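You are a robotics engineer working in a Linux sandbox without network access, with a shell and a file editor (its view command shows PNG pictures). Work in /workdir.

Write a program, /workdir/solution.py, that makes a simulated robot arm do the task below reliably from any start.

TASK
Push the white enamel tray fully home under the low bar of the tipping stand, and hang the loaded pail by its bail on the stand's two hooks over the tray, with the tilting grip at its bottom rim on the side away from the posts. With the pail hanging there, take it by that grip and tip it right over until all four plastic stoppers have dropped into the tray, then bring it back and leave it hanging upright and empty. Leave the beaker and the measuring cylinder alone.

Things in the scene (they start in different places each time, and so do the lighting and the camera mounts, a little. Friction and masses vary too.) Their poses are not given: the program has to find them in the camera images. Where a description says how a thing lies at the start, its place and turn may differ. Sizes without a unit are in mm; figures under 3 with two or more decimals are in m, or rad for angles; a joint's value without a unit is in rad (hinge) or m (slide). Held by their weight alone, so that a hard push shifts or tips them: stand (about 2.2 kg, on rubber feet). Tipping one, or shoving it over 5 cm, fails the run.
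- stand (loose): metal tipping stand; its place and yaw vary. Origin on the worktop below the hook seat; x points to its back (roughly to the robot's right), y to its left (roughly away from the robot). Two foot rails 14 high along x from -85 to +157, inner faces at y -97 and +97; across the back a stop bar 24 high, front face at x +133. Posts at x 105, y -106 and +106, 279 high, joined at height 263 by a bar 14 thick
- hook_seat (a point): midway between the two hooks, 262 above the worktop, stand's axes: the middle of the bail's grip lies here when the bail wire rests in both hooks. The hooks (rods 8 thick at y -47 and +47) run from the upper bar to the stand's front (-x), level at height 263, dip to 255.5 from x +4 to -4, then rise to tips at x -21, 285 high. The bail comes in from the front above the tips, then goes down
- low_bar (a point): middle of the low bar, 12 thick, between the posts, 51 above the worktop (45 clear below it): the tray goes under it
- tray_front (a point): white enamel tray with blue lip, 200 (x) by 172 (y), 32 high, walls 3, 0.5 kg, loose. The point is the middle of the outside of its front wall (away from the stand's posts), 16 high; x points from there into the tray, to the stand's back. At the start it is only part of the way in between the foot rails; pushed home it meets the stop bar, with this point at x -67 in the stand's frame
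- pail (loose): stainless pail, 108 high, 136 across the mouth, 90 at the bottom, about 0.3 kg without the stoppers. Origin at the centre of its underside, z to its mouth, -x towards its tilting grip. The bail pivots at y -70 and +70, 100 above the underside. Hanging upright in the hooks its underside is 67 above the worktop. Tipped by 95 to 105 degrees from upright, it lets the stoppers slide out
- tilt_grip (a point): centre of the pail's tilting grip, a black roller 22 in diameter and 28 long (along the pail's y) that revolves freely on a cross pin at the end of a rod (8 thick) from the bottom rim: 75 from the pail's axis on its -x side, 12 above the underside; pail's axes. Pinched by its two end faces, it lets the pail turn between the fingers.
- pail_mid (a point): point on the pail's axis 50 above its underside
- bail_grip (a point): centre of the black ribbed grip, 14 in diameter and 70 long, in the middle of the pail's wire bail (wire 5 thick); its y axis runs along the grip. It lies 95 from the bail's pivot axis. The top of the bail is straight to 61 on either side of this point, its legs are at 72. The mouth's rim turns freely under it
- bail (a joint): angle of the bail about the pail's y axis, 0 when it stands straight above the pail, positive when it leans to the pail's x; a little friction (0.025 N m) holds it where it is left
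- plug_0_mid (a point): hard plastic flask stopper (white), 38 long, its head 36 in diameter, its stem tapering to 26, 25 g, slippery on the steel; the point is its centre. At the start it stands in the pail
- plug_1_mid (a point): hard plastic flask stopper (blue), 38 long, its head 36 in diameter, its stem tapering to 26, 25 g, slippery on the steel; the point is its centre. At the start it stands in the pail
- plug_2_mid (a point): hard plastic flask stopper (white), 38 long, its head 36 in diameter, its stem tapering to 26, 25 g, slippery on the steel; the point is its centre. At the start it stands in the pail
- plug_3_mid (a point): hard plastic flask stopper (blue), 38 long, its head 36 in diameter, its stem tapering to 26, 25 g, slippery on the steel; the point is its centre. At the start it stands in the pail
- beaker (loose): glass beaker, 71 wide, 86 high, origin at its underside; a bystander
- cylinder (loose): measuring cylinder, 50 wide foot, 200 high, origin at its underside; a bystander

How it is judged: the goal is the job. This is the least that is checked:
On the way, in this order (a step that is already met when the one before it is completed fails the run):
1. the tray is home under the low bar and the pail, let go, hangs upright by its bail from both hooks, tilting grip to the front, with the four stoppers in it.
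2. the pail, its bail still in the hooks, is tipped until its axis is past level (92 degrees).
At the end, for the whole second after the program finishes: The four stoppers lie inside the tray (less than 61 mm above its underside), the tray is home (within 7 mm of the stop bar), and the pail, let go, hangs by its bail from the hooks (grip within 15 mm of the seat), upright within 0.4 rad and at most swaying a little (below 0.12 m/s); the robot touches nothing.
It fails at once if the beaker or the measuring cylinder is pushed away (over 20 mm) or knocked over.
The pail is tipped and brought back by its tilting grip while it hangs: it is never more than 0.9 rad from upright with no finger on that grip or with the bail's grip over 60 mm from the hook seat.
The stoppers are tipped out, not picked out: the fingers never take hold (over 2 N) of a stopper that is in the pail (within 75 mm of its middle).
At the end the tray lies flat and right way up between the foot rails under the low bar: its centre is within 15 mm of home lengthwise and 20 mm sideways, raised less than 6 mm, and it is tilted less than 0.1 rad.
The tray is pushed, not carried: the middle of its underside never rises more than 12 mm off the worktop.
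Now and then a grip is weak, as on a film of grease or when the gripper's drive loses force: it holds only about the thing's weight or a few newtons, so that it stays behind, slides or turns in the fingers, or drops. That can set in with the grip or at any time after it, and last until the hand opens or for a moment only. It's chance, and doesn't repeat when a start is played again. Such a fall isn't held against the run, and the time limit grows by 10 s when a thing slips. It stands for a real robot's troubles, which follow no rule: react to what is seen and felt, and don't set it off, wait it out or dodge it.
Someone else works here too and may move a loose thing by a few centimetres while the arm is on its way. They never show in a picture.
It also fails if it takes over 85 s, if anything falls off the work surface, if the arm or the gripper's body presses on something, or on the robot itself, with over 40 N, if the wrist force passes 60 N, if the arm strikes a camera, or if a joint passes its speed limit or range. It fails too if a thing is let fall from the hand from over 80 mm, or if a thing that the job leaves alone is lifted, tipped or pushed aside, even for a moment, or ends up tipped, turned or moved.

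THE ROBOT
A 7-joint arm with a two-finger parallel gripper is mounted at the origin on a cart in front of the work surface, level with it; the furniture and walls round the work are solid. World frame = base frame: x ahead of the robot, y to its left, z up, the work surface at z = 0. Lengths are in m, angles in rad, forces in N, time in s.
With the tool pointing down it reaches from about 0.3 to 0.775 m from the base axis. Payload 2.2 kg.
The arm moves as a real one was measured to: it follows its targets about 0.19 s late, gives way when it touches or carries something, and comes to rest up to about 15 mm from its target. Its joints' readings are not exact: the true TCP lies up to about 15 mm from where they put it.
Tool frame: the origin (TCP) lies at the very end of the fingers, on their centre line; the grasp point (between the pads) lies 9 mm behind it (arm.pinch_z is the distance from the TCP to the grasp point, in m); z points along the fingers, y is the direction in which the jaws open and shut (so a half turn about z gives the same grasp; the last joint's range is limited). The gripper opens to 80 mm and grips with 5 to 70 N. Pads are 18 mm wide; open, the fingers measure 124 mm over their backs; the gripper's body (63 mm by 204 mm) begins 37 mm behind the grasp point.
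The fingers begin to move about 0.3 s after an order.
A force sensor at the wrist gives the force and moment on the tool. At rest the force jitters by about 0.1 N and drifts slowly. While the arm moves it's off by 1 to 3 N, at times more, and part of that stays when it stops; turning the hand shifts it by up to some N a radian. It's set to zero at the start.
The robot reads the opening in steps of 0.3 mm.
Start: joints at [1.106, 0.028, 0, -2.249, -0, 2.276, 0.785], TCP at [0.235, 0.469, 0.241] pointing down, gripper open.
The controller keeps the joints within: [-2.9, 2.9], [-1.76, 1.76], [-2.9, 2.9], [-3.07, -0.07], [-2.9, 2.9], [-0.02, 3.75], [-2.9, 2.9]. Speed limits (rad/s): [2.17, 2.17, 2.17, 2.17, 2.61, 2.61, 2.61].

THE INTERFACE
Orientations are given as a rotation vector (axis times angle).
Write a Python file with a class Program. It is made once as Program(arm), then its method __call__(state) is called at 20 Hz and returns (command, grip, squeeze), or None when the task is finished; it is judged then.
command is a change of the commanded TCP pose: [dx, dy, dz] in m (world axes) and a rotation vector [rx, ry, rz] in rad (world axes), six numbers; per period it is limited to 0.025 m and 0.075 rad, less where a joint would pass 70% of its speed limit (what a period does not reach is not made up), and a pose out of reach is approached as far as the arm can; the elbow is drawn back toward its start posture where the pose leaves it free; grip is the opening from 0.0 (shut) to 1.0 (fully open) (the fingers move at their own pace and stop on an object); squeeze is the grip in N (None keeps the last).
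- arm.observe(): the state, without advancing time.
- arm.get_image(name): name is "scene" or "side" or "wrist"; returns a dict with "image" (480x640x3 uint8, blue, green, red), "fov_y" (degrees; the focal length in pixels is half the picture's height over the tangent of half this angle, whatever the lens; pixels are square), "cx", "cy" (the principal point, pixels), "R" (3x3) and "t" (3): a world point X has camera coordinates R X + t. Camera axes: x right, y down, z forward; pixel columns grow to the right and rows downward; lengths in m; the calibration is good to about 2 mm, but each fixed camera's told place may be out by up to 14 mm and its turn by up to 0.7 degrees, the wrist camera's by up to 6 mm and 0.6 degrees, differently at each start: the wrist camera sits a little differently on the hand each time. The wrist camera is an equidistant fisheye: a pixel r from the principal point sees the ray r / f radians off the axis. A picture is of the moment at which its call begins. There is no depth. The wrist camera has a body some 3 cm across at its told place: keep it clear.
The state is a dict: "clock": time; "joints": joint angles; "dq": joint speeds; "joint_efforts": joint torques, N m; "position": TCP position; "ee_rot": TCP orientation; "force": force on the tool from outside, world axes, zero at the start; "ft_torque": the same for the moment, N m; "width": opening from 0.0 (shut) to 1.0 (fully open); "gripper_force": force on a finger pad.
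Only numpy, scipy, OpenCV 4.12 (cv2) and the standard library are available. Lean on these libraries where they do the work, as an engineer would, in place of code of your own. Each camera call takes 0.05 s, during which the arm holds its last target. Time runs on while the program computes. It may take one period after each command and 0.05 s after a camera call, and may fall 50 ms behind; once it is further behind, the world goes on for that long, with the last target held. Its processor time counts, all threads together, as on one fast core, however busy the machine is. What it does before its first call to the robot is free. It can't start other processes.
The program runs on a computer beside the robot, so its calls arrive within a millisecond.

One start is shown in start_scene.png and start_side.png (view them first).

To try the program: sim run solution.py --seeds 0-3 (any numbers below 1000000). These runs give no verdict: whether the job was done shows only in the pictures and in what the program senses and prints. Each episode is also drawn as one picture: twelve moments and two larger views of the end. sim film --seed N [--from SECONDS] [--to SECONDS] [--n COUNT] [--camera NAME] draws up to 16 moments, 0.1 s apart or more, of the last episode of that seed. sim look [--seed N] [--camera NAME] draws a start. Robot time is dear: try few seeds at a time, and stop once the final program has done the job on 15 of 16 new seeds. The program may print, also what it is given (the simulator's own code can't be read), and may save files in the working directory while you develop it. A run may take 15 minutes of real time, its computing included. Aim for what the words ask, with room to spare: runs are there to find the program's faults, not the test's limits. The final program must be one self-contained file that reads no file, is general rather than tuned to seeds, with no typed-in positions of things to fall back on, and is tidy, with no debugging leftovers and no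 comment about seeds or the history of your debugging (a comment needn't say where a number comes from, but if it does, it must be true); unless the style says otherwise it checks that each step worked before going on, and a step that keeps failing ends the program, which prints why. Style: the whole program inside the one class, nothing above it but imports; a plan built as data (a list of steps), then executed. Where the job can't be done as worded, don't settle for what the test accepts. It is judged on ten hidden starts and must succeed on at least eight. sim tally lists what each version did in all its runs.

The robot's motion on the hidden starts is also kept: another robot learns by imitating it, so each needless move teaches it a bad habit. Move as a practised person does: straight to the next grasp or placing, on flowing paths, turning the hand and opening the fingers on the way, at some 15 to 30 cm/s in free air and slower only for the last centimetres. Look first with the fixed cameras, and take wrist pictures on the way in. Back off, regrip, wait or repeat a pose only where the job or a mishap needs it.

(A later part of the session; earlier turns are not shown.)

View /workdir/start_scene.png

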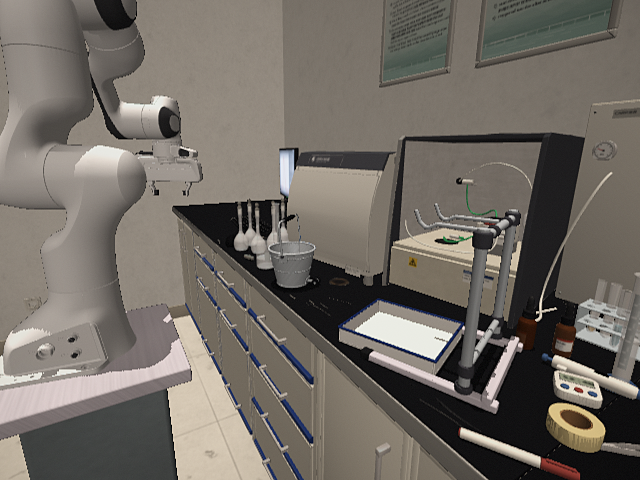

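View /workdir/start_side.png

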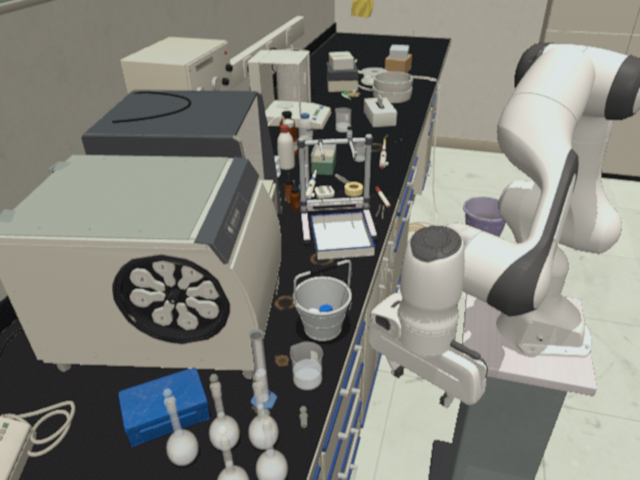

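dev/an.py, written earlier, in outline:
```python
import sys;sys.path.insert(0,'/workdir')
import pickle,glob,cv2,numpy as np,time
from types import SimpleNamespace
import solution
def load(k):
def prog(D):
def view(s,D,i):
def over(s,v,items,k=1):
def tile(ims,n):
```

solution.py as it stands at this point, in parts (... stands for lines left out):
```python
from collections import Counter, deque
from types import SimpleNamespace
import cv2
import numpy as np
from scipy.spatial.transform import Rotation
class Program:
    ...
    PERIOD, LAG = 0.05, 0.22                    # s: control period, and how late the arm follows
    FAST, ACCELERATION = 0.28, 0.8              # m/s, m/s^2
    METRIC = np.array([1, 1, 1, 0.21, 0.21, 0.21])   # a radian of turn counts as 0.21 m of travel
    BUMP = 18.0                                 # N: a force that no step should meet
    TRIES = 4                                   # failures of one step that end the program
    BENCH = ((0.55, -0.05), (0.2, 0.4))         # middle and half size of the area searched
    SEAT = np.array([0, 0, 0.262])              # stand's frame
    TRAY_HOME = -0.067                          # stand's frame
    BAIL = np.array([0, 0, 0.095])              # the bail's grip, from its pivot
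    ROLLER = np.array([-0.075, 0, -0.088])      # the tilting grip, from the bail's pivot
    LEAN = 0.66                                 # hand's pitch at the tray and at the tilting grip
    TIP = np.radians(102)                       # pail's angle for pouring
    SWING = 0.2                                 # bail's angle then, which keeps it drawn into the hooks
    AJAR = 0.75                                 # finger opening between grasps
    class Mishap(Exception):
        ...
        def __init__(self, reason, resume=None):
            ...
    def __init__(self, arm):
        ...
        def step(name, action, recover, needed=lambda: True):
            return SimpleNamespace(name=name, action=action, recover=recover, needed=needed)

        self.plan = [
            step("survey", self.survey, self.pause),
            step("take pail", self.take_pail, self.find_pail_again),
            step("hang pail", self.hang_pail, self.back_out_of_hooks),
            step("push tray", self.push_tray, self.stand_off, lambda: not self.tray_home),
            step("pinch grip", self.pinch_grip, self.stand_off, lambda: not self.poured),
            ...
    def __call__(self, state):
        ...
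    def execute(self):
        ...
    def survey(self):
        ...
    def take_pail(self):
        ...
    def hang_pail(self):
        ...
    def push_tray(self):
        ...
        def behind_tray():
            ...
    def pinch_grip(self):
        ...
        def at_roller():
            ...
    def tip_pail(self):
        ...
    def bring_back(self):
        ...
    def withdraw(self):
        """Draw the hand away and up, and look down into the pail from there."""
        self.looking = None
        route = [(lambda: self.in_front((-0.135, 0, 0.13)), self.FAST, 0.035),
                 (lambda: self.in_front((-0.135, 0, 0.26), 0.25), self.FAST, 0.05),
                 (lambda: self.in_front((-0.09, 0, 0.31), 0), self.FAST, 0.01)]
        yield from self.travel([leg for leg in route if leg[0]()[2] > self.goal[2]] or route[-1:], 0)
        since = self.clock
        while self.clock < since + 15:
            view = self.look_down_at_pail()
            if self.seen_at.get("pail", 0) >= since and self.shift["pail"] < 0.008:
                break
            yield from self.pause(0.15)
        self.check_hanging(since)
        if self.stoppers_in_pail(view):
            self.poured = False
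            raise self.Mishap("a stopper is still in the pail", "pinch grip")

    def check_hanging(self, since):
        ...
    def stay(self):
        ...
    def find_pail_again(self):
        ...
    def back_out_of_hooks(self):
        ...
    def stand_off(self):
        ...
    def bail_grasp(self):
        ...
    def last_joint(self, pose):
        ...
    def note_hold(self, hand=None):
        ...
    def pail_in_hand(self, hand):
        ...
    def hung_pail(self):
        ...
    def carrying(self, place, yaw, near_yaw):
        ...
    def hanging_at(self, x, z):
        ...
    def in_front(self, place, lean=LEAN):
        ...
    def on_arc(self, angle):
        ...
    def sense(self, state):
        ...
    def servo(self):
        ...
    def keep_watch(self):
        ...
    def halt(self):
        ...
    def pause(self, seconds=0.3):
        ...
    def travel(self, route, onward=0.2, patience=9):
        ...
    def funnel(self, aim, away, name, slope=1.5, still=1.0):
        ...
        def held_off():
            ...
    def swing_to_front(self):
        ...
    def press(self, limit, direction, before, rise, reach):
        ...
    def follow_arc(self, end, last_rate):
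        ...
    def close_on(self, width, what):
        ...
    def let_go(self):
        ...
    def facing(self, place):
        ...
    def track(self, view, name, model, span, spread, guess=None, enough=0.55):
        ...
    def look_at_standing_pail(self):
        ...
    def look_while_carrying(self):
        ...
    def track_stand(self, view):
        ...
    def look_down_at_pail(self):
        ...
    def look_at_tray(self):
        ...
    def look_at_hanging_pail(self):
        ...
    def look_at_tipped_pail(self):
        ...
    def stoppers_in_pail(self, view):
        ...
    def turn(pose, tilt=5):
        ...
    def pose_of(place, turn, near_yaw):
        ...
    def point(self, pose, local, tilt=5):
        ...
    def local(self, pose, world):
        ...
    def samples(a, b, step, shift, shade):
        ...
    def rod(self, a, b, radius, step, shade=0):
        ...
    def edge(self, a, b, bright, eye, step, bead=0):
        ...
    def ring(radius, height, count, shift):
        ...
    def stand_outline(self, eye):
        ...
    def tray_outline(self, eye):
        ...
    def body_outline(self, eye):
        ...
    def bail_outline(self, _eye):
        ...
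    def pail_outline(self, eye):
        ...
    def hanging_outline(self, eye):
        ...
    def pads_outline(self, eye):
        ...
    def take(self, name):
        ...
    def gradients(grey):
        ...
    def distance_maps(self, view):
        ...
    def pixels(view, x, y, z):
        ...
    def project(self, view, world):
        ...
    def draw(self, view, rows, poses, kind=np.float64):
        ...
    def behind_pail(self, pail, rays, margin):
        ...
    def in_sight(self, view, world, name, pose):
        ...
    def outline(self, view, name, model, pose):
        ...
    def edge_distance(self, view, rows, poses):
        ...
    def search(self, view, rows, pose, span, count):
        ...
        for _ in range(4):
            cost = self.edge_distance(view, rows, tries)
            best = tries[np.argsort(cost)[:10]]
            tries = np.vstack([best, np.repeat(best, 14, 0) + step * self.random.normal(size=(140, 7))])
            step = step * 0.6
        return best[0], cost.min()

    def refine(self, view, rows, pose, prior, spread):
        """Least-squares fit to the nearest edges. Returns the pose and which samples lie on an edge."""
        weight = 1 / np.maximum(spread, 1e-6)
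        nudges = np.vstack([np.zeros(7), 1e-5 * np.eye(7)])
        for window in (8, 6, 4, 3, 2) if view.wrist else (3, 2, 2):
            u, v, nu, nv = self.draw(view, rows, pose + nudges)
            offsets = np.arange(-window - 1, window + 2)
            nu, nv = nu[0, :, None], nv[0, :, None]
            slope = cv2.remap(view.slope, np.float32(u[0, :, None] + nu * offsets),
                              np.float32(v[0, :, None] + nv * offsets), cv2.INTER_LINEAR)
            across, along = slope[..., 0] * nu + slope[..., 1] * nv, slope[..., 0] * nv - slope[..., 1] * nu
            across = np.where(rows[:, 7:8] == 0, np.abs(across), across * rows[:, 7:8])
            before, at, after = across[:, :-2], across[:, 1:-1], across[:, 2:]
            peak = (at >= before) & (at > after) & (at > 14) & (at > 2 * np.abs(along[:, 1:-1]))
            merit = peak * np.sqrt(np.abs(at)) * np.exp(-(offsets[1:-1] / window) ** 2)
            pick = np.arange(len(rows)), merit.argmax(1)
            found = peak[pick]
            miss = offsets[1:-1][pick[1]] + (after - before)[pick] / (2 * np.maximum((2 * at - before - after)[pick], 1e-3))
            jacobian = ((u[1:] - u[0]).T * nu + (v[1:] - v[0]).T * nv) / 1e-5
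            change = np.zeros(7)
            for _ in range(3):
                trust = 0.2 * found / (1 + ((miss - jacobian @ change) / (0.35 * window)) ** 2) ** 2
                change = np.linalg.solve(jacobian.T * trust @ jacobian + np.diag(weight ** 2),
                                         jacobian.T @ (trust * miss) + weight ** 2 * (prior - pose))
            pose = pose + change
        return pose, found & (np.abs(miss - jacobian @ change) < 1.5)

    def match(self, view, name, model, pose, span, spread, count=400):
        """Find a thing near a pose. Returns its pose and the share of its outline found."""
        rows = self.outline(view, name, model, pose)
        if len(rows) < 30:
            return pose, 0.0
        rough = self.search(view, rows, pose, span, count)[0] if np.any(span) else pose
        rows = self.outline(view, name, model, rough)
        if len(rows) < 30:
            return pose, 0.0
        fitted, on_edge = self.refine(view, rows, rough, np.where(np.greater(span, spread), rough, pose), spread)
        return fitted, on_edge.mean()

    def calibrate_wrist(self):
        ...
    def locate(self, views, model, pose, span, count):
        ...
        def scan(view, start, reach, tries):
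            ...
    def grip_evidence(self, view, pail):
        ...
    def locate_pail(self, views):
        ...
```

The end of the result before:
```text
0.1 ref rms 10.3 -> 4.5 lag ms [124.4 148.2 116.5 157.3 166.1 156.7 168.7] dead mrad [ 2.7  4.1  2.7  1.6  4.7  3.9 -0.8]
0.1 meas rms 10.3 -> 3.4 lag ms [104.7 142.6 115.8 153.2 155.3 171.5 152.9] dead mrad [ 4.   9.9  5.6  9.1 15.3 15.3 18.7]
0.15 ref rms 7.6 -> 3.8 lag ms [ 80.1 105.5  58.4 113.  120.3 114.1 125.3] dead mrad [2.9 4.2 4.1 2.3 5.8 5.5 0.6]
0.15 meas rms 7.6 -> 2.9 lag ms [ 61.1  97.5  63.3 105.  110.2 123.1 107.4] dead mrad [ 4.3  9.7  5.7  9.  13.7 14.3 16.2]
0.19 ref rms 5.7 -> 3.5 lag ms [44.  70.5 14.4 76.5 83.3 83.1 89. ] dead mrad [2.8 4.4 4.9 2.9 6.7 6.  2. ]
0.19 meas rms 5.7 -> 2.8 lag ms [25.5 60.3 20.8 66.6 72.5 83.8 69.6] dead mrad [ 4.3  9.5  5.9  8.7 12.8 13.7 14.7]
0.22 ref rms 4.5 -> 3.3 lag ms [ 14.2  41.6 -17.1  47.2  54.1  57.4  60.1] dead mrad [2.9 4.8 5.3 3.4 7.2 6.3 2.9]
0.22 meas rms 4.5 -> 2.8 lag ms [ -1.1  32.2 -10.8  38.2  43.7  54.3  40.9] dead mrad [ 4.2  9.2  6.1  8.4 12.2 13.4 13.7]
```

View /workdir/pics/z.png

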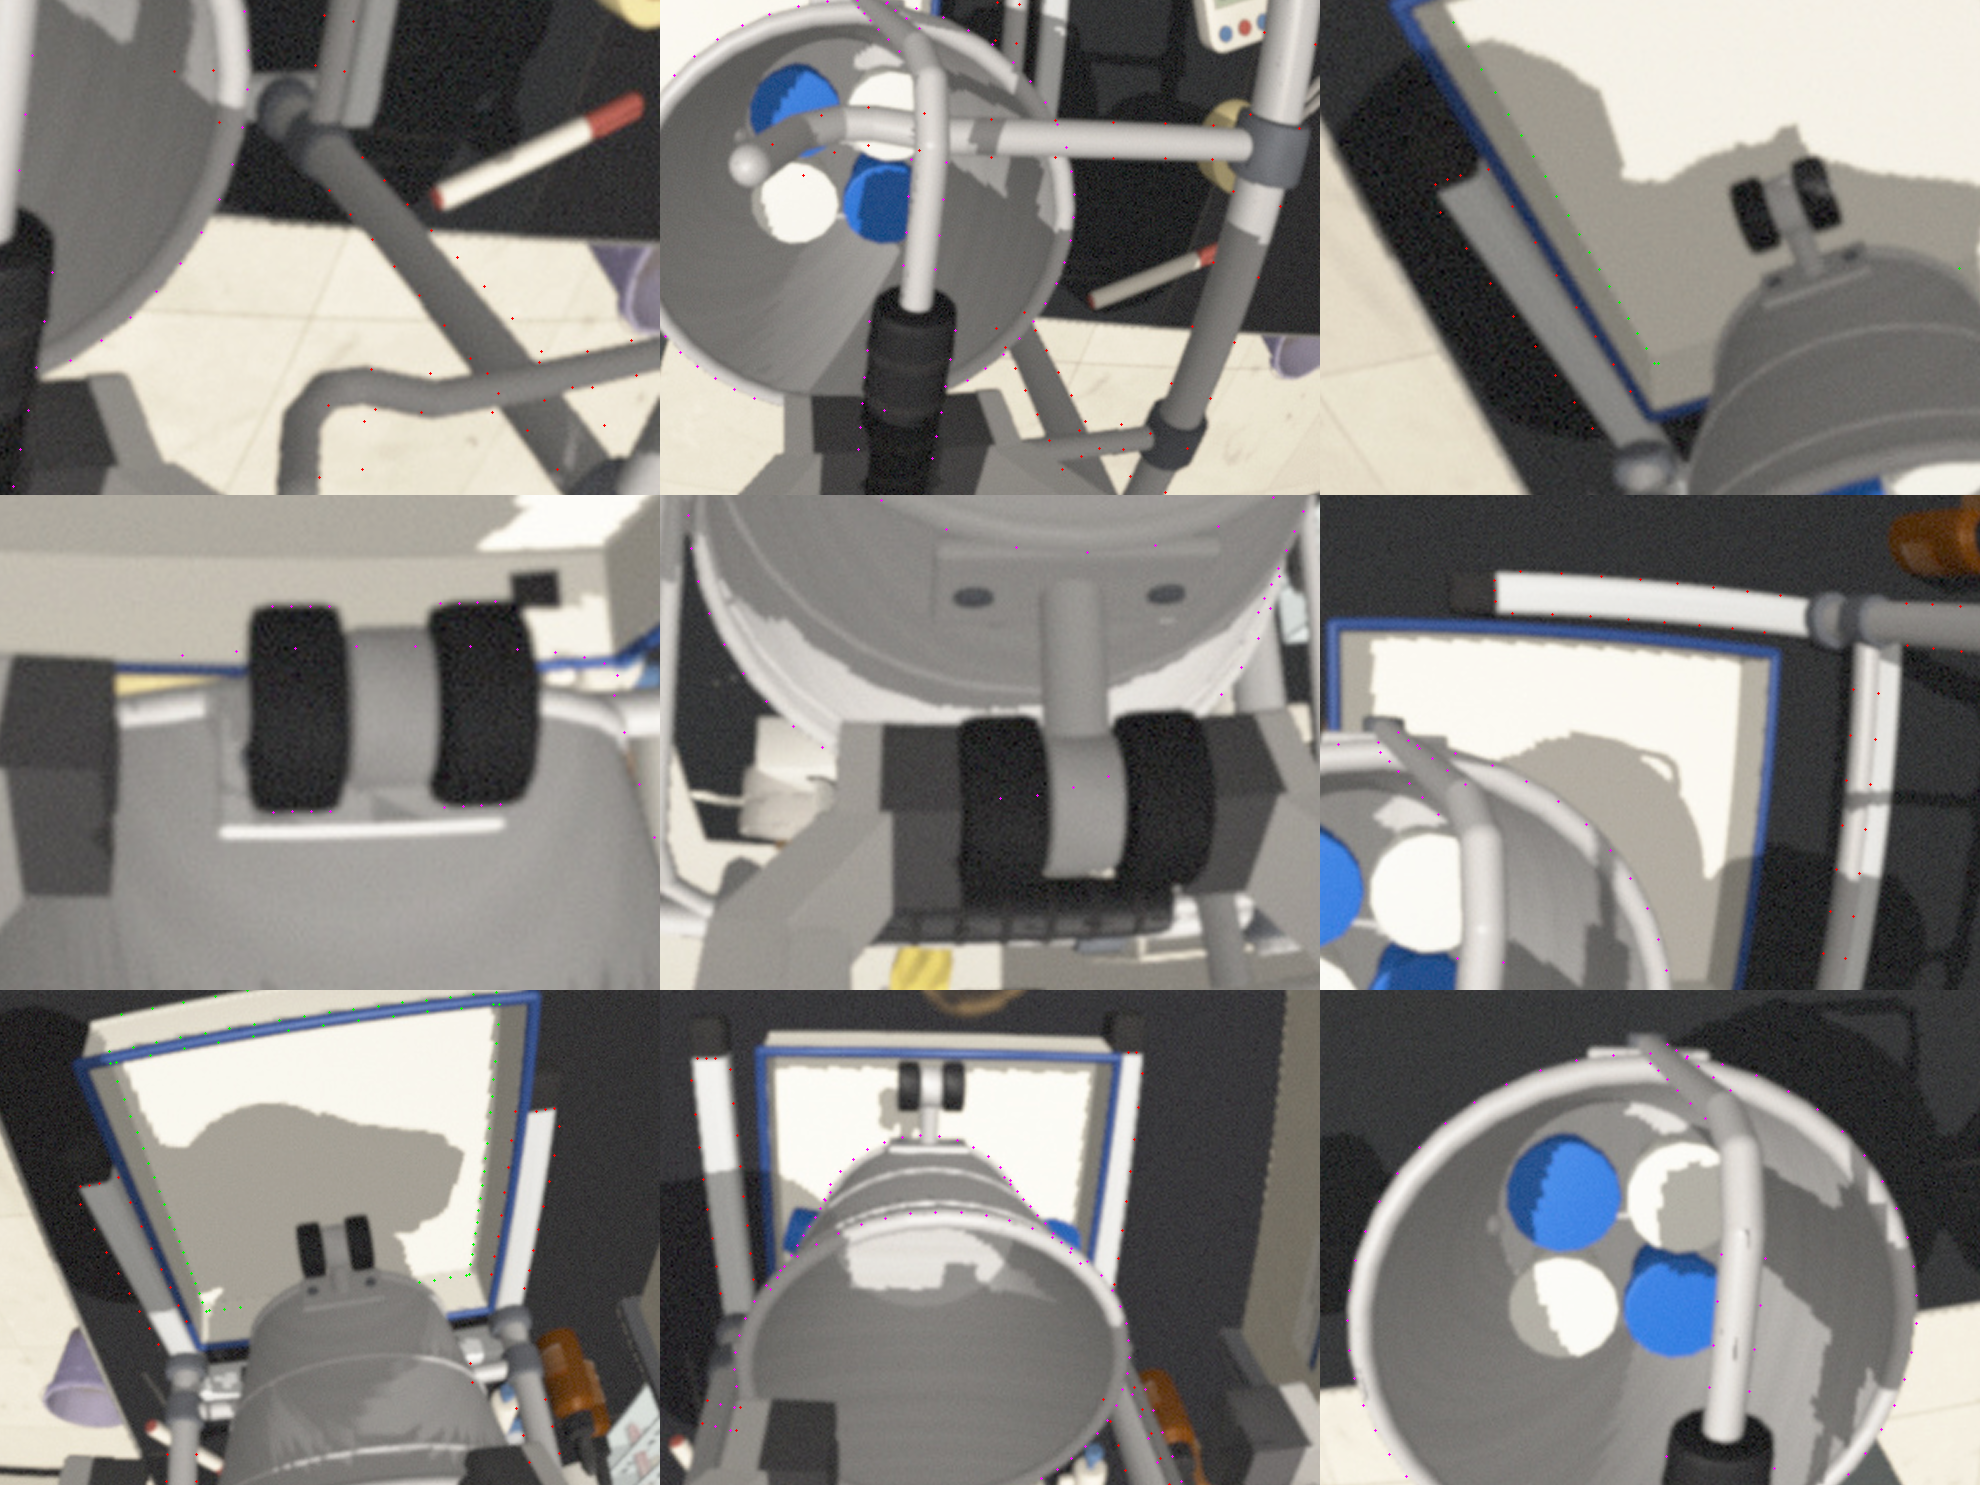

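```bash
cd /workdir; python3 - <<'E'
s=open('solution.py').read()
a=s.index("    def refine(self");b=s.index("    def match(self")
s=s[:a]+'''    def nearest_edges(self, view, rows, drawn, windows):
        """Offset in pixels from each drawn sample to the likeliest edge along its normal, and whether there is one."""
        u, v, nu, nv = (line[0, :, None] for line in drawn)
        offsets = np.arange(-int(windows.max()) - 1, int(windows.max()) + 2)
        slope = cv2.remap(view.slope, np.float32(u + nu * offsets), np.float32(v + nv * offsets), cv2.INTER_LINEAR)
        across, along = slope[..., 0] * nu + slope[..., 1] * nv, slope[..., 0] * nv - slope[..., 1] * nu
        across = np.where(rows[:, 7:8] == 0, np.abs(across), across * rows[:, 7:8])
        before, at, after = across[:, :-2], across[:, 1:-1], across[:, 2:]
        far = np.abs(offsets[1:-1]) / windows[:, None]
        peak = (at >= before) & (at > after) & (at > 14) & (at > 2 * np.abs(along[:, 1:-1])) & (far <= 1)
        pick = np.arange(len(rows)), (peak * np.sqrt(np.abs(at)) * np.exp(-far ** 2)).argmax(1)
        between = (after - before)[pick] / (2 * np.maximum((2 * at - before - after)[pick], 1e-3))
        return offsets[1:-1][pick[1]] + between, peak[pick]

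    def refine(self, view, rows, pose, prior, spread):
        """Robust least-squares fit to the nearest edges. Returns the pose and which samples lie on an edge."""
        weight = 1 / np.maximum(spread, 1e-6)
        nudges = np.vstack([np.zeros(7), 1e-5 * np.eye(7)])
        nearness = np.clip(0.22 / np.linalg.norm(self.point(pose, rows[:, :3]) - view.eye, axis=1), 1, 2.5)
        for window in (8, 6, 4, 3, 2.5) if view.wrist else (3, 2, 2):
            u, v, nu, nv = drawn = self.draw(view, rows, pose + nudges)
            miss, found = self.nearest_edges(view, rows, drawn, window * nearness)
            miss = miss / nearness
            jacobian = ((u[1:] - u[0]) * nu[0] + (v[1:] - v[0]) * nv[0]).T / (1e-5 * nearness[:, None])
            change = np.zeros(7)
            for _ in range(3):
                trust = 0.3 * found / (1 + ((miss - jacobian @ change) / (0.6 * window)) ** 2) ** 2
                change = np.linalg.solve(jacobian.T * trust @ jacobian + np.diag(weight ** 2),
                                         jacobian.T @ (trust * miss) + weight ** 2 * (prior - pose))
            pose = pose + change
        return pose, found & (np.abs(miss - jacobian @ change) < 1.3)

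'''+s[b:]
open('solution.py','w').write(s)
E
cat > dev/dims.py <<'E'
from an import *
from scipy.spatial.transform import Rotation as Ro
P=solution.Program
d0=dict(cap=-65,railw=9,railz=14,rail0=0,post=9,hx=18,hk=-14,hz=266,rimR=68,rimb=2.6,botR=45,botz=-98,botb=2,cone0=46.3,cone1=66.3,lipi=1.5,lipz=31,lipb=2.4,gr=7,rin=4.5,rout=14,rr=11,wire=2.5,leg=72)
class M(P):
    def stand_outline(s,eye):
        d=s.d;parts=[s.rod((105,-85,263),(105,85,263),7,15),s.rod((105,-85,51),(105,85,51),6,15)]
        for side in(-1,1):
            hook=[(x,47*side,z) for x,z in((92,263),(d['hx'],263),(4,255.5),(-4,255.5),(d['hk'],d['hz']),(-21,285))]
            parts+=[s.rod(a,b,4,np.linalg.norm(np.subtract(a,b))/n) for a,b,n in zip(hook,hook[1:],(7,2,1,2,3))]
            parts+=[s.rod((105,106*side,70),(105,106*side,245),d['post'],15),s.edge((d['cap'],101*side,14),(d['cap'],111*side,14),(1,0,0),eye,4)]
            for o in(-1,1):
                z,br=(d['rail0'],(0,0,1)) if (eye[1]-106*side-9*o)*o>0 else (d['railz'],(0,-o,0));y=106*side+o*d['railw']
                parts.append(s.edge((-60,y,z),(88,y,z),br,eye,18))
        return np.vstack(parts)
    def tray_outline(s,eye):
        d=s.d;i=d['lipi'];c=[(i,i-86,d['lipz']),(200-i,i-86,d['lipz']),(200-i,86-i,d['lipz']),(i,86-i,d['lipz'])]
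        return np.vstack([s.rod(c[k-1],c[k],d['lipb'],np.linalg.norm(np.subtract(c[k],c[k-1]))/16,1) for k in range(4)])
    def pail_outline(s,eye):
        d=s.d;parts=[s.ring(d['rimR'],8,56,d['rimb']*np.sign(eye[2]-8)),s.ring(d['botR'],d['botz'],36,d['botb']*np.sign(eye[2]+98))]
        tg=(45+(eye[2]+100)*23/108)/np.hypot(eye[0],eye[1])
        if abs(tg)<.95:
            for a in np.arctan2(eye[1],eye[0])+np.arccos(tg)*np.array([-1,1]):
                o=np.array([np.cos(a),np.sin(a),0]);parts.append(s.samples(d['cone0']*o-(0,0,94),d['cone1']*o,9,0,0))
        if s.bail:
            b=[s.rod((0,-33,95),(0,33,95),d['gr'],6,-1)]
            for side in(-1,1): b+=[s.rod((0,38*side,95),(0,61*side,95),d['wire'],6),s.rod((0,d['leg']*side,14),(0,d['leg']*side,82),d['wire'],11)]
            b=np.vstack(b);b[:,8]=1;parts.append(b)
        if s.roller:
            to=(eye-(-75,0,-88))*(1,0,1);to/=np.linalg.norm(to);up=np.cross(to,(0,1,0))
            for side in(-1,1):
                parts.append(s.rod((-75,6*side,-88),(-75,12*side,-88),d['rr'],2,-1))
                for y,o in((d['rin']*side,-side),(d['rout']*side,side)):
                    depth=(-9 if (eye[1]-y)*o>0 and abs(y)>8 else 9 if abs(y)>8 else 9)
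                    c=np.array([-75,y,-88])+depth*to
                    parts.append(s.edge(c-6*up,c+6*up,(0,o,0),eye,3))
        return np.vstack(parts)
def blue(s,v):
    w=SimpleNamespace(**vars(v));w.maps=None;w.grey=cv2.GaussianBlur(np.maximum(v.image[...,0].astype(np.float32)-v.image[...,2],0)*1.5,(0,0),.8);w.slope=cv2.merge(s.gradients(w.grey));return w
def frames(keys):
  F=[]
  for k in keys:
    D=load(k);s=M(SimpleNamespace(pinch_z=.0088));s.mount=D['mount'];s.goal=np.zeros(6);best={}
    for f in D['fits']:
        key=f['shot'],f['name']
        if f['hand'] is not None and f['share']>=best.get(key,f)['share']: best[key]=f
    for f in best.values():
        v=view(s,D,f['shot']);F.append(SimpleNamespace(s=s,f=f,v=blue(s,v) if f['name']=='tray' else v,p=f['pose'].copy(),name=f['name'],k=k))
  return F
def setup(x,d):
    s=x.s;s.d=d;s.poses=x.f['poses'];s.opening=x.f['opening'];ph=x.f['phase'];s.bail=ph in('take pail','hang pail');s.roller=ph in('pinch grip','withdraw','push tray');return s,getattr(s,x.name+'_outline')
SP=dict(stand=[.02,.02,.02,.1,.015,.015,1e-6],tray=[.02,.02,.02,.1,.015,.015,1e-6],pail=[.02,.02,.02,.03,.015,.1,.2])
if __name__=='__main__':
  F=frames(sys.argv[1:]);d=dict(d0);names=list(d)
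  for x in F:
    if x.name=='tray':x.p[2]=.008
    x.p0=x.p.copy()
    if x.name!='pail':x.p0[4:6]=0
  for it in range(8):
    H=np.eye(len(d))/2**2;g=np.array([(d0[n]-d[n])/2**2 for n in names]);sh={}
    for x in F:
        s,model=setup(x,d);sp=np.array(SP[x.name])
        c=[s.match(x.v,x.name,model,x.p,0,sp)]
        if it in(0,2,4):c+=[s.match(x.v,x.name,model,x.p,[.012,.012,.012,.02,0,0.1*(x.name=='pail'),0],sp) for _ in range(2)]
        x.p,x.share=max(c,key=lambda a:a[1])
        sh.setdefault(x.name,[]).append(x.share)
        if x.share<.55:continue
        eye=1e3*s.local(x.p,x.v.eye);rows=model(eye);w=np.where(rows[:,8:]>0,s.point(x.p,rows[:,:3],6),s.point(x.p,rows[:,:3]));m=s.in_sight(x.v,w,x.name,x.p);rows=rows[m]
        near=np.clip(.22/np.linalg.norm(w[m]-x.v.eye,axis=1),1,2.5)
        u,v,nu,nv=dr=s.draw(x.v,rows,x.p+np.vstack([np.zeros(7),1e-5*np.eye(7)]));miss,found=s.nearest_edges(x.v,rows,dr,(7 if it<4 else 4)*near)
        Jp=((u[1:]-u[0])*nu[0]+(v[1:]-v[0])*nv[0]).T/1e-5;Jd=[]
        for n in names:
            s.d=dict(d,**{n:d[n]+1e-3});a,b,_,_=s.draw(x.v,model(eye)[m],x.p);Jd.append(((a[0]-u[0])*nu[0]+(b[0]-v[0])*nv[0])/1e-3)
        Jd=np.array(Jd).T;W=found/near**2/(1+(miss/near/(3 if it<4 else 1.5))**2)*.3
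        A=Jp.T*W@Jp+np.diag(1/sp**2);B=Jd.T*W@Jp;H+=Jd.T*W@Jd-B@np.linalg.solve(A,B.T);g+=Jd.T@(W*miss)-B@np.linalg.solve(A,Jp.T@(W*miss)+(x.p0-x.p)/sp**2)
    for n,e in zip(names,np.linalg.solve(H,g)):d[n]+=e
    print(it,{k:round(float(np.mean(v)),2) for k,v in sh.items()})
  print({n:(round(float(d[n]),1),round(float(e),1)) for n,e in zip(names,np.sqrt(np.diag(np.linalg.inv(H))))})
  for n in('stand','tray','pail'):
    for x in F:
        if x.name==n and len(sys.argv)==2:print(n,x.f['shot'],x.f['phase'],'%.2f'%x.share,fmt(x.p),fmt(np.r_[x.s.point(x.p,P.ROLLER if n=='pail' else P.SEAT)]))
E
cd dev; python3 dims.py ''
```

```text
0 {'pail': 0.77, 'stand': 0.59, 'tray': 0.91}
1 {'pail': 0.76, 'stand': 0.73, 'tray': 0.96}
2 {'pail': 0.77, 'stand': 0.75, 'tray': 0.96}
3 {'pail': 0.76, 'stand': 0.75, 'tray': 0.96}
4 {'pail': 0.78, 'stand': 0.75, 'tray': 0.96}
5 {'pail': 0.77, 'stand': 0.75, 'tray': 0.96}
6 {'pail': 0.77, 'stand': 0.74, 'tray': 0.96}
7 {'pail': 0.77, 'stand': 0.75, 'tray': 0.96}
{'cap': (-63.2, 0.4), 'railw': (9.2, 0.2), 'railz': (10.8, 0.7), 'rail0': (7.0, 0.9), 'post': (8.9, 0.1), 'hx': (17.9, 1.3), 'hk': (-14.6, 0.7), 'hz': (264.8, 1.0), 'rimR': (67.4, 0.9), 'rimb': (2.0, 0.9), 'botR': (44.2, 0.5), 'botz': (-96.4, 0.6), 'botb': (2.5, 0.5), 'cone0': (45.9, 0.3), 'cone1': (66.8, 0.3), 'lipi': (2.1, 1.2), 'lipz': (31.4, 1.9), 'lipb': (2.0, 0.1), 'gr': (6.7, 0.1), 'rin': (4.2, 0.1), 'rout': (13.4, 0.2), 'rr': (10.4, 0.2), 'wire': (2.2, 0.1), 'leg': (71.2, 0.4)}
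stand 13 hang pail 1.00  575.9 -289.3   14.7 |  -81.5    0.1   -1.4    0.0  574.3 -282.9  276.6 | 
stand 14 hang pail 0.77  573.6 -291.4   13.4 |  -81.5    0.0   -1.4    0.0  572.5 -285.2  275.4 | 
stand 15 hang pail 0.70  571.0 -292.2   14.0 |  -81.7   -0.4   -0.2    0.0  572.9 -290.9  276.0 | 
stand 16 hang pail 0.86  569.7 -295.1    8.4 |  -81.5   -0.2   -1.9    0.0  569.4 -286.5  270.3 | 
stand 17 hang pail 0.86  568.4 -295.9    7.3 |  -81.5   -0.3   -2.0    0.0  568.4 -286.6  269.1 | 
stand 18 hang pail 0.78  567.2 -296.0    6.6 |  -81.7   -0.4   -2.0    0.0  567.9 -286.9  268.4 | 
stand 19 hang pail 0.77  566.3 -295.5    6.0 |  -81.6   -0.6   -2.0    0.0  567.7 -286.2  267.9 | 
stand 20 hang pail 0.88  567.3 -294.0    5.6 |  -81.5   -0.5   -2.0    0.0  568.2 -284.8  267.5 | 
stand 21 hang pail 0.84  567.4 -294.2    6.0 |  -81.5   -0.5   -2.0    0.0  568.2 -285.0  267.8 | 
stand 22 push tray 0.75  570.5 -295.2    9.6 |  -81.3   -0.2   -2.0    0.0  569.9 -286.1  271.5 | 
stand 23 push tray 0.85  573.4 -293.2   12.0 |  -81.3    0.2   -2.0    0.0  571.0 -284.3  273.8 | 
stand 24 push tray 0.91  575.6 -290.2   12.5 |  -81.1    0.6   -1.3    0.0  571.9 -284.6  274.5 | 
stand 25 push tray 0.71  577.2 -287.1   11.4 |  -80.8    0.8   -1.7    0.0  572.5 -280.0  273.3 | 
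stand 26 push tray 0.67  577.7 -283.1   10.9 |  -80.8    0.6   -1.7    0.0  573.7 -276.0  272.8 | 
stand 27 push tray 0.64  575.6 -287.2    9.1 |  -81.2    1.8   -0.9    0.0  566.8 -284.3  270.9 | 
stand 28 push tray 0.79  578.1 -281.0   11.7 |  -80.7    0.9   -0.9    0.0  573.4 -277.7  273.7 | 
stand 29 push tray 0.72  578.6 -280.5   11.5 |  -81.1    0.5   -0.8    0.0  575.5 -277.1  273.5 | 
stand 30 push tray 0.00  580.4 -283.5    9.0 |  -81.8   -0.4   -0.2    0.0  582.0 -282.1  271.0 | 
stand 67 withdraw 0.76  571.6 -292.7   10.1 |  -81.4    0.2   -2.0    0.0  569.2 -283.8  272.0 | 
stand 68 withdraw 0.70  571.0 -293.7   10.1 |  -81.6    0.2   -2.3    0.0  568.4 -283.2  271.9 | 
tray 22 push tray 1.00  557.2 -154.9   15.9 |  -82.9    0.6   -1.3    0.0  554.0 -149.5  277.9 | 
tray 23 push tray 1.00  558.7 -152.6   15.7 |  -82.7    0.5   -1.5    0.0  555.4 -145.9  277.6 | 
tray 24 push tray 1.00  559.7 -149.9   14.1 |  -82.6    0.7   -1.7    0.0  555.6 -142.5  276.0 | 
tray 25 push tray 0.98  560.3 -146.4   11.7 |  -82.4    0.6   -1.7    0.0  556.4 -138.9  273.6 | 
tray 26 push tray 0.97  560.1 -142.9    9.7 |  -82.2    0.8   -1.5    0.0  555.8 -136.7  271.6 | 
tray 27 push tray 0.97  559.4 -139.6    8.2 |  -82.0    0.8   -1.3    0.0  555.1 -134.2  270.1 | 
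tray 28 push tray 0.90  563.1 -144.3   10.5 |  -82.4    0.7   -1.4    0.0  558.9 -138.3  272.4 | 
tray 29 push tray 0.91  562.9 -144.2   10.5 |  -82.5    0.7   -1.3    0.0  559.1 -138.5  272.4 | 
tray 30 push tray 0.93  562.4 -142.6    9.2 |  -82.4    0.7   -1.3    0.0  558.5 -137.2  271.1 | 
pail 3 take pail 0.81  482.8  110.1  113.3 |  264.5    1.3   -0.3   -3.9  492.0  184.1   24.9 | 
pail 4 take pail 0.72  482.6  108.5  112.9 |  265.7    1.3   -0.8   -3.9  490.1  182.0   23.9 | 
pail 5 take pail 0.76  482.7  104.9  109.5 |  260.9    1.5   -2.0   -0.3  496.5  175.5   19.0 | 
pail 6 take pail 0.75  477.3  104.5  101.2 |  262.2    3.1   -7.6    1.6  491.1  165.9    4.2 | 
pail 7 take pail 0.86  481.2  103.7  108.0 |  261.7    1.3   -0.7   -0.5  493.8  176.5   19.1 | 
pail 8 take pail 0.83  480.2  105.1  106.7 |  261.9    1.1   -0.6   -0.4  492.2  178.2   17.9 | 
pail 9 take pail 0.83  479.9  105.9  106.2 |  262.1    0.9   -0.8   -0.3  491.5  178.7   17.2 | 
pail 10 take pail 0.87  479.9  106.2  106.2 |  262.2    0.9   -1.2   -0.3  491.2  178.5   16.6 | 
pail 11 take pail 0.89  479.8  106.3  106.4 |  262.1    0.9   -1.0   -0.4  491.3  178.9   17.1 | 
pail 12 take pail 0.89  479.9  106.3  106.2 |  262.3    1.0   -1.1    0.3  491.3  178.8   16.8 | 
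pail 13 hang pail 0.90  513.2  -22.1  190.1 |  -90.6    0.6   -0.5    1.0  514.8   52.1  101.5 | 
pail 14 hang pail 0.87  528.9  -90.6  202.0 |  -87.0    0.2   -4.4    0.3  525.6  -22.6  108.5 | 
pail 15 hang pail 0.87  544.1 -153.6  215.8 |  -84.0   -0.1   -5.0   -0.2  537.0  -87.0  121.6 | 
pail 16 hang pail 0.85  554.8 -197.5  224.8 |  -82.1    0.4   -4.1   -0.7  546.1 -129.5  131.6 | 
pail 17 hang pail 0.80  560.5 -234.0  224.9 |  -81.8    0.0   -4.0   -0.7  550.7 -166.0  131.9 | 
pail 18 hang pail 0.86  564.9 -271.0  225.2 |  -81.4    0.4   -3.8   -0.7  555.2 -202.7  132.4 | 
pail 19 hang pail 0.82  567.9 -291.1  217.0 |  -81.2   -0.1   -3.5   -0.4  557.1 -222.5  124.6 | 
pail 20 hang pail 0.74  571.5 -291.9  172.1 |  -81.0   -0.2   -8.8   -0.7  561.6 -232.0   73.7 | 
pail 21 hang pail 0.74  573.0 -299.8  173.0 |  -81.5   -0.1   -4.9   -5.6  562.8 -233.4   78.9 | 
pail 31 pinch grip 0.91  575.6 -298.0  163.8 |  -82.1    1.1    4.5    0.0  565.8 -216.8   82.0 | 
pail 32 pinch grip 0.77  577.3 -292.9  170.6 |  -80.8    0.6   -0.4    0.0  566.3 -219.4   82.1 | 
pail 33 pinch grip 0.84  576.6 -284.5  177.0 |  -80.3    0.5   -5.8    0.0  566.3 -219.7   81.8 | 
pail 34 pinch grip 0.84  576.7 -286.0  176.4 |  -80.1    0.6   -5.8    0.0  566.3 -221.0   81.4 | 
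pail 35 pinch grip 0.83  576.7 -290.7  171.1 |  -80.3    0.2   -1.6    0.0  564.8 -219.2   81.0 | 
pail 36 pinch grip 0.77  576.8 -292.7  169.4 |  -81.2   -0.1   -0.2    0.0  565.2 -218.9   81.2 | 
pail 37 pinch grip 0.74  577.1 -297.3  166.3 |  -81.7    0.0    2.6    0.0  565.8 -219.2   81.8 | 
pail 38 pinch grip 0.81  578.2 -294.9  168.0 |  -80.1    0.5    1.4    0.0  565.7 -218.9   81.8 | 
pail 39 pinch grip 0.84  579.6 -291.6  170.2 |  -78.5    0.2   -0.8    0.0  565.2 -219.1   81.2 | 
pail 40 pinch grip 0.84  580.1 -293.0  168.2 |  -78.4    0.0    0.8    0.0  564.8 -218.4   81.3 | 
pail 41 pinch grip 0.81  578.5 -299.7  162.6 |  -80.7    0.0    5.1    0.0  565.3 -218.2   81.6 | 
pail 42 pinch grip 0.87  577.0 -298.6  163.7 |  -81.6    0.1    4.6    0.0  565.3 -217.6   82.0 | 
pail 43 pinch grip 0.80  578.6 -310.7  152.1 |  -82.4   -0.5   12.0    0.0  565.8 -220.0   81.6 | 
pail 44 pinch grip 0.89  579.0 -290.7  171.1 |  -79.0    0.0   -1.3    0.0  565.2 -219.1   81.4 | 
pail 45 pinch grip 0.86  580.0 -292.6  168.7 |  -78.2    0.2    0.3    0.0  565.0 -218.7   81.1 | 
pail 46 pinch grip 0.81  576.2 -295.5  166.4 |  -81.3    0.0    2.1    0.0  564.4 -218.2   81.2 | 
pail 47 pinch grip 0.86  579.1 -299.9  162.2 |  -80.4   -0.0    5.3    0.0  565.2 -218.2   81.6 | 
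pail 48 pinch grip 0.84  576.4 -298.0  164.1 |  -81.5    0.4    4.2    0.0  565.0 -217.5   81.8 | 
pail 49 pinch grip 0.84  576.7 -292.4  170.1 |  -80.5    0.3   -0.6    0.0  565.0 -219.4   81.2 | 
pail 50 tip pail 0.68  582.8 -260.1  179.6 |  -82.3    0.1   52.9   11.5  567.3 -145.7  186.3 | 
pail 51 tip pail 0.53  579.3 -256.1  173.9 |  -79.6   -0.3   74.3   11.5  560.6 -152.7  222.2 | 
pail 52 tip pail 0.77  579.3 -264.5  179.0 |  -79.8   -0.2   76.5   11.5  561.3 -163.0  231.4 | 
pail 53 tip pail 0.62  576.1 -262.9  176.1 |  -80.7   -0.1   83.0   11.5  560.6 -167.7  239.9 | 
pail 54 tip pail 0.52  572.3 -258.3  171.8 |  -81.5   -0.1  102.8   11.5  562.2 -189.9  264.5 | 
pail 55 tip pail 0.66  578.0 -265.7  178.7 |  -79.8    0.0   91.0   11.5  562.7 -180.4  255.3 | 
pail 56 tip pail 0.57  574.8 -260.4  166.8 |  -80.5    0.2  111.3   11.5  565.6 -206.5  268.7 | 
pail 57 tip pail 0.68  577.4 -265.9  178.4 |  -80.2    0.0   94.5   11.5  563.4 -185.3  260.2 | 
pail 58 tip pail 0.74  576.5 -265.9  178.7 |  -80.4    0.1   94.5   11.5  562.6 -185.2  260.3 | 
pail 59 tip pail 0.57  576.0 -266.7  177.8 |  -80.7    0.1   94.6   11.5  562.7 -186.1  259.6 | 
pail 60 tip pail 0.78  576.3 -266.4  178.4 |  -80.4    0.0   94.1   11.5  562.5 -185.1  259.5 | 
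pail 61 tip pail 0.67  576.4 -266.4  178.3 |  -80.5    0.1   93.8   11.5  562.5 -184.8  259.1 | 
pail 62 tip pail 0.39  572.9 -259.6  165.6 |  -81.0   -0.0  112.7   11.5  564.8 -208.0  268.7 | 
pail 63 tip pail 0.72  576.3 -266.7  178.8 |  -80.4    0.1   93.4   11.5  562.2 -184.4  258.9 | 
pail 64 tip pail 0.45  572.6 -260.6  165.9 |  -81.1    0.0  111.8   11.5  564.2 -207.4  268.3 | 
pail 65 bring back 0.67  576.4 -266.0  178.6 |  -80.3    0.1   93.8   11.5  562.3 -184.4  259.4 | 
pail 66 bring back 0.71  575.9 -262.4  179.2 |  -80.3    0.0   88.7   11.5  560.8 -173.9  252.1 | 
pail 67 withdraw 0.74  570.9 -291.9  176.5 |  -83.6   -0.1   -3.1    5.1  562.9 -222.2   84.5 | 
pail 68 withdraw 0.69  570.4 -292.1  176.1 |  -83.2    0.3   -3.9   -2.0  562.8 -223.7   83.2 |
```

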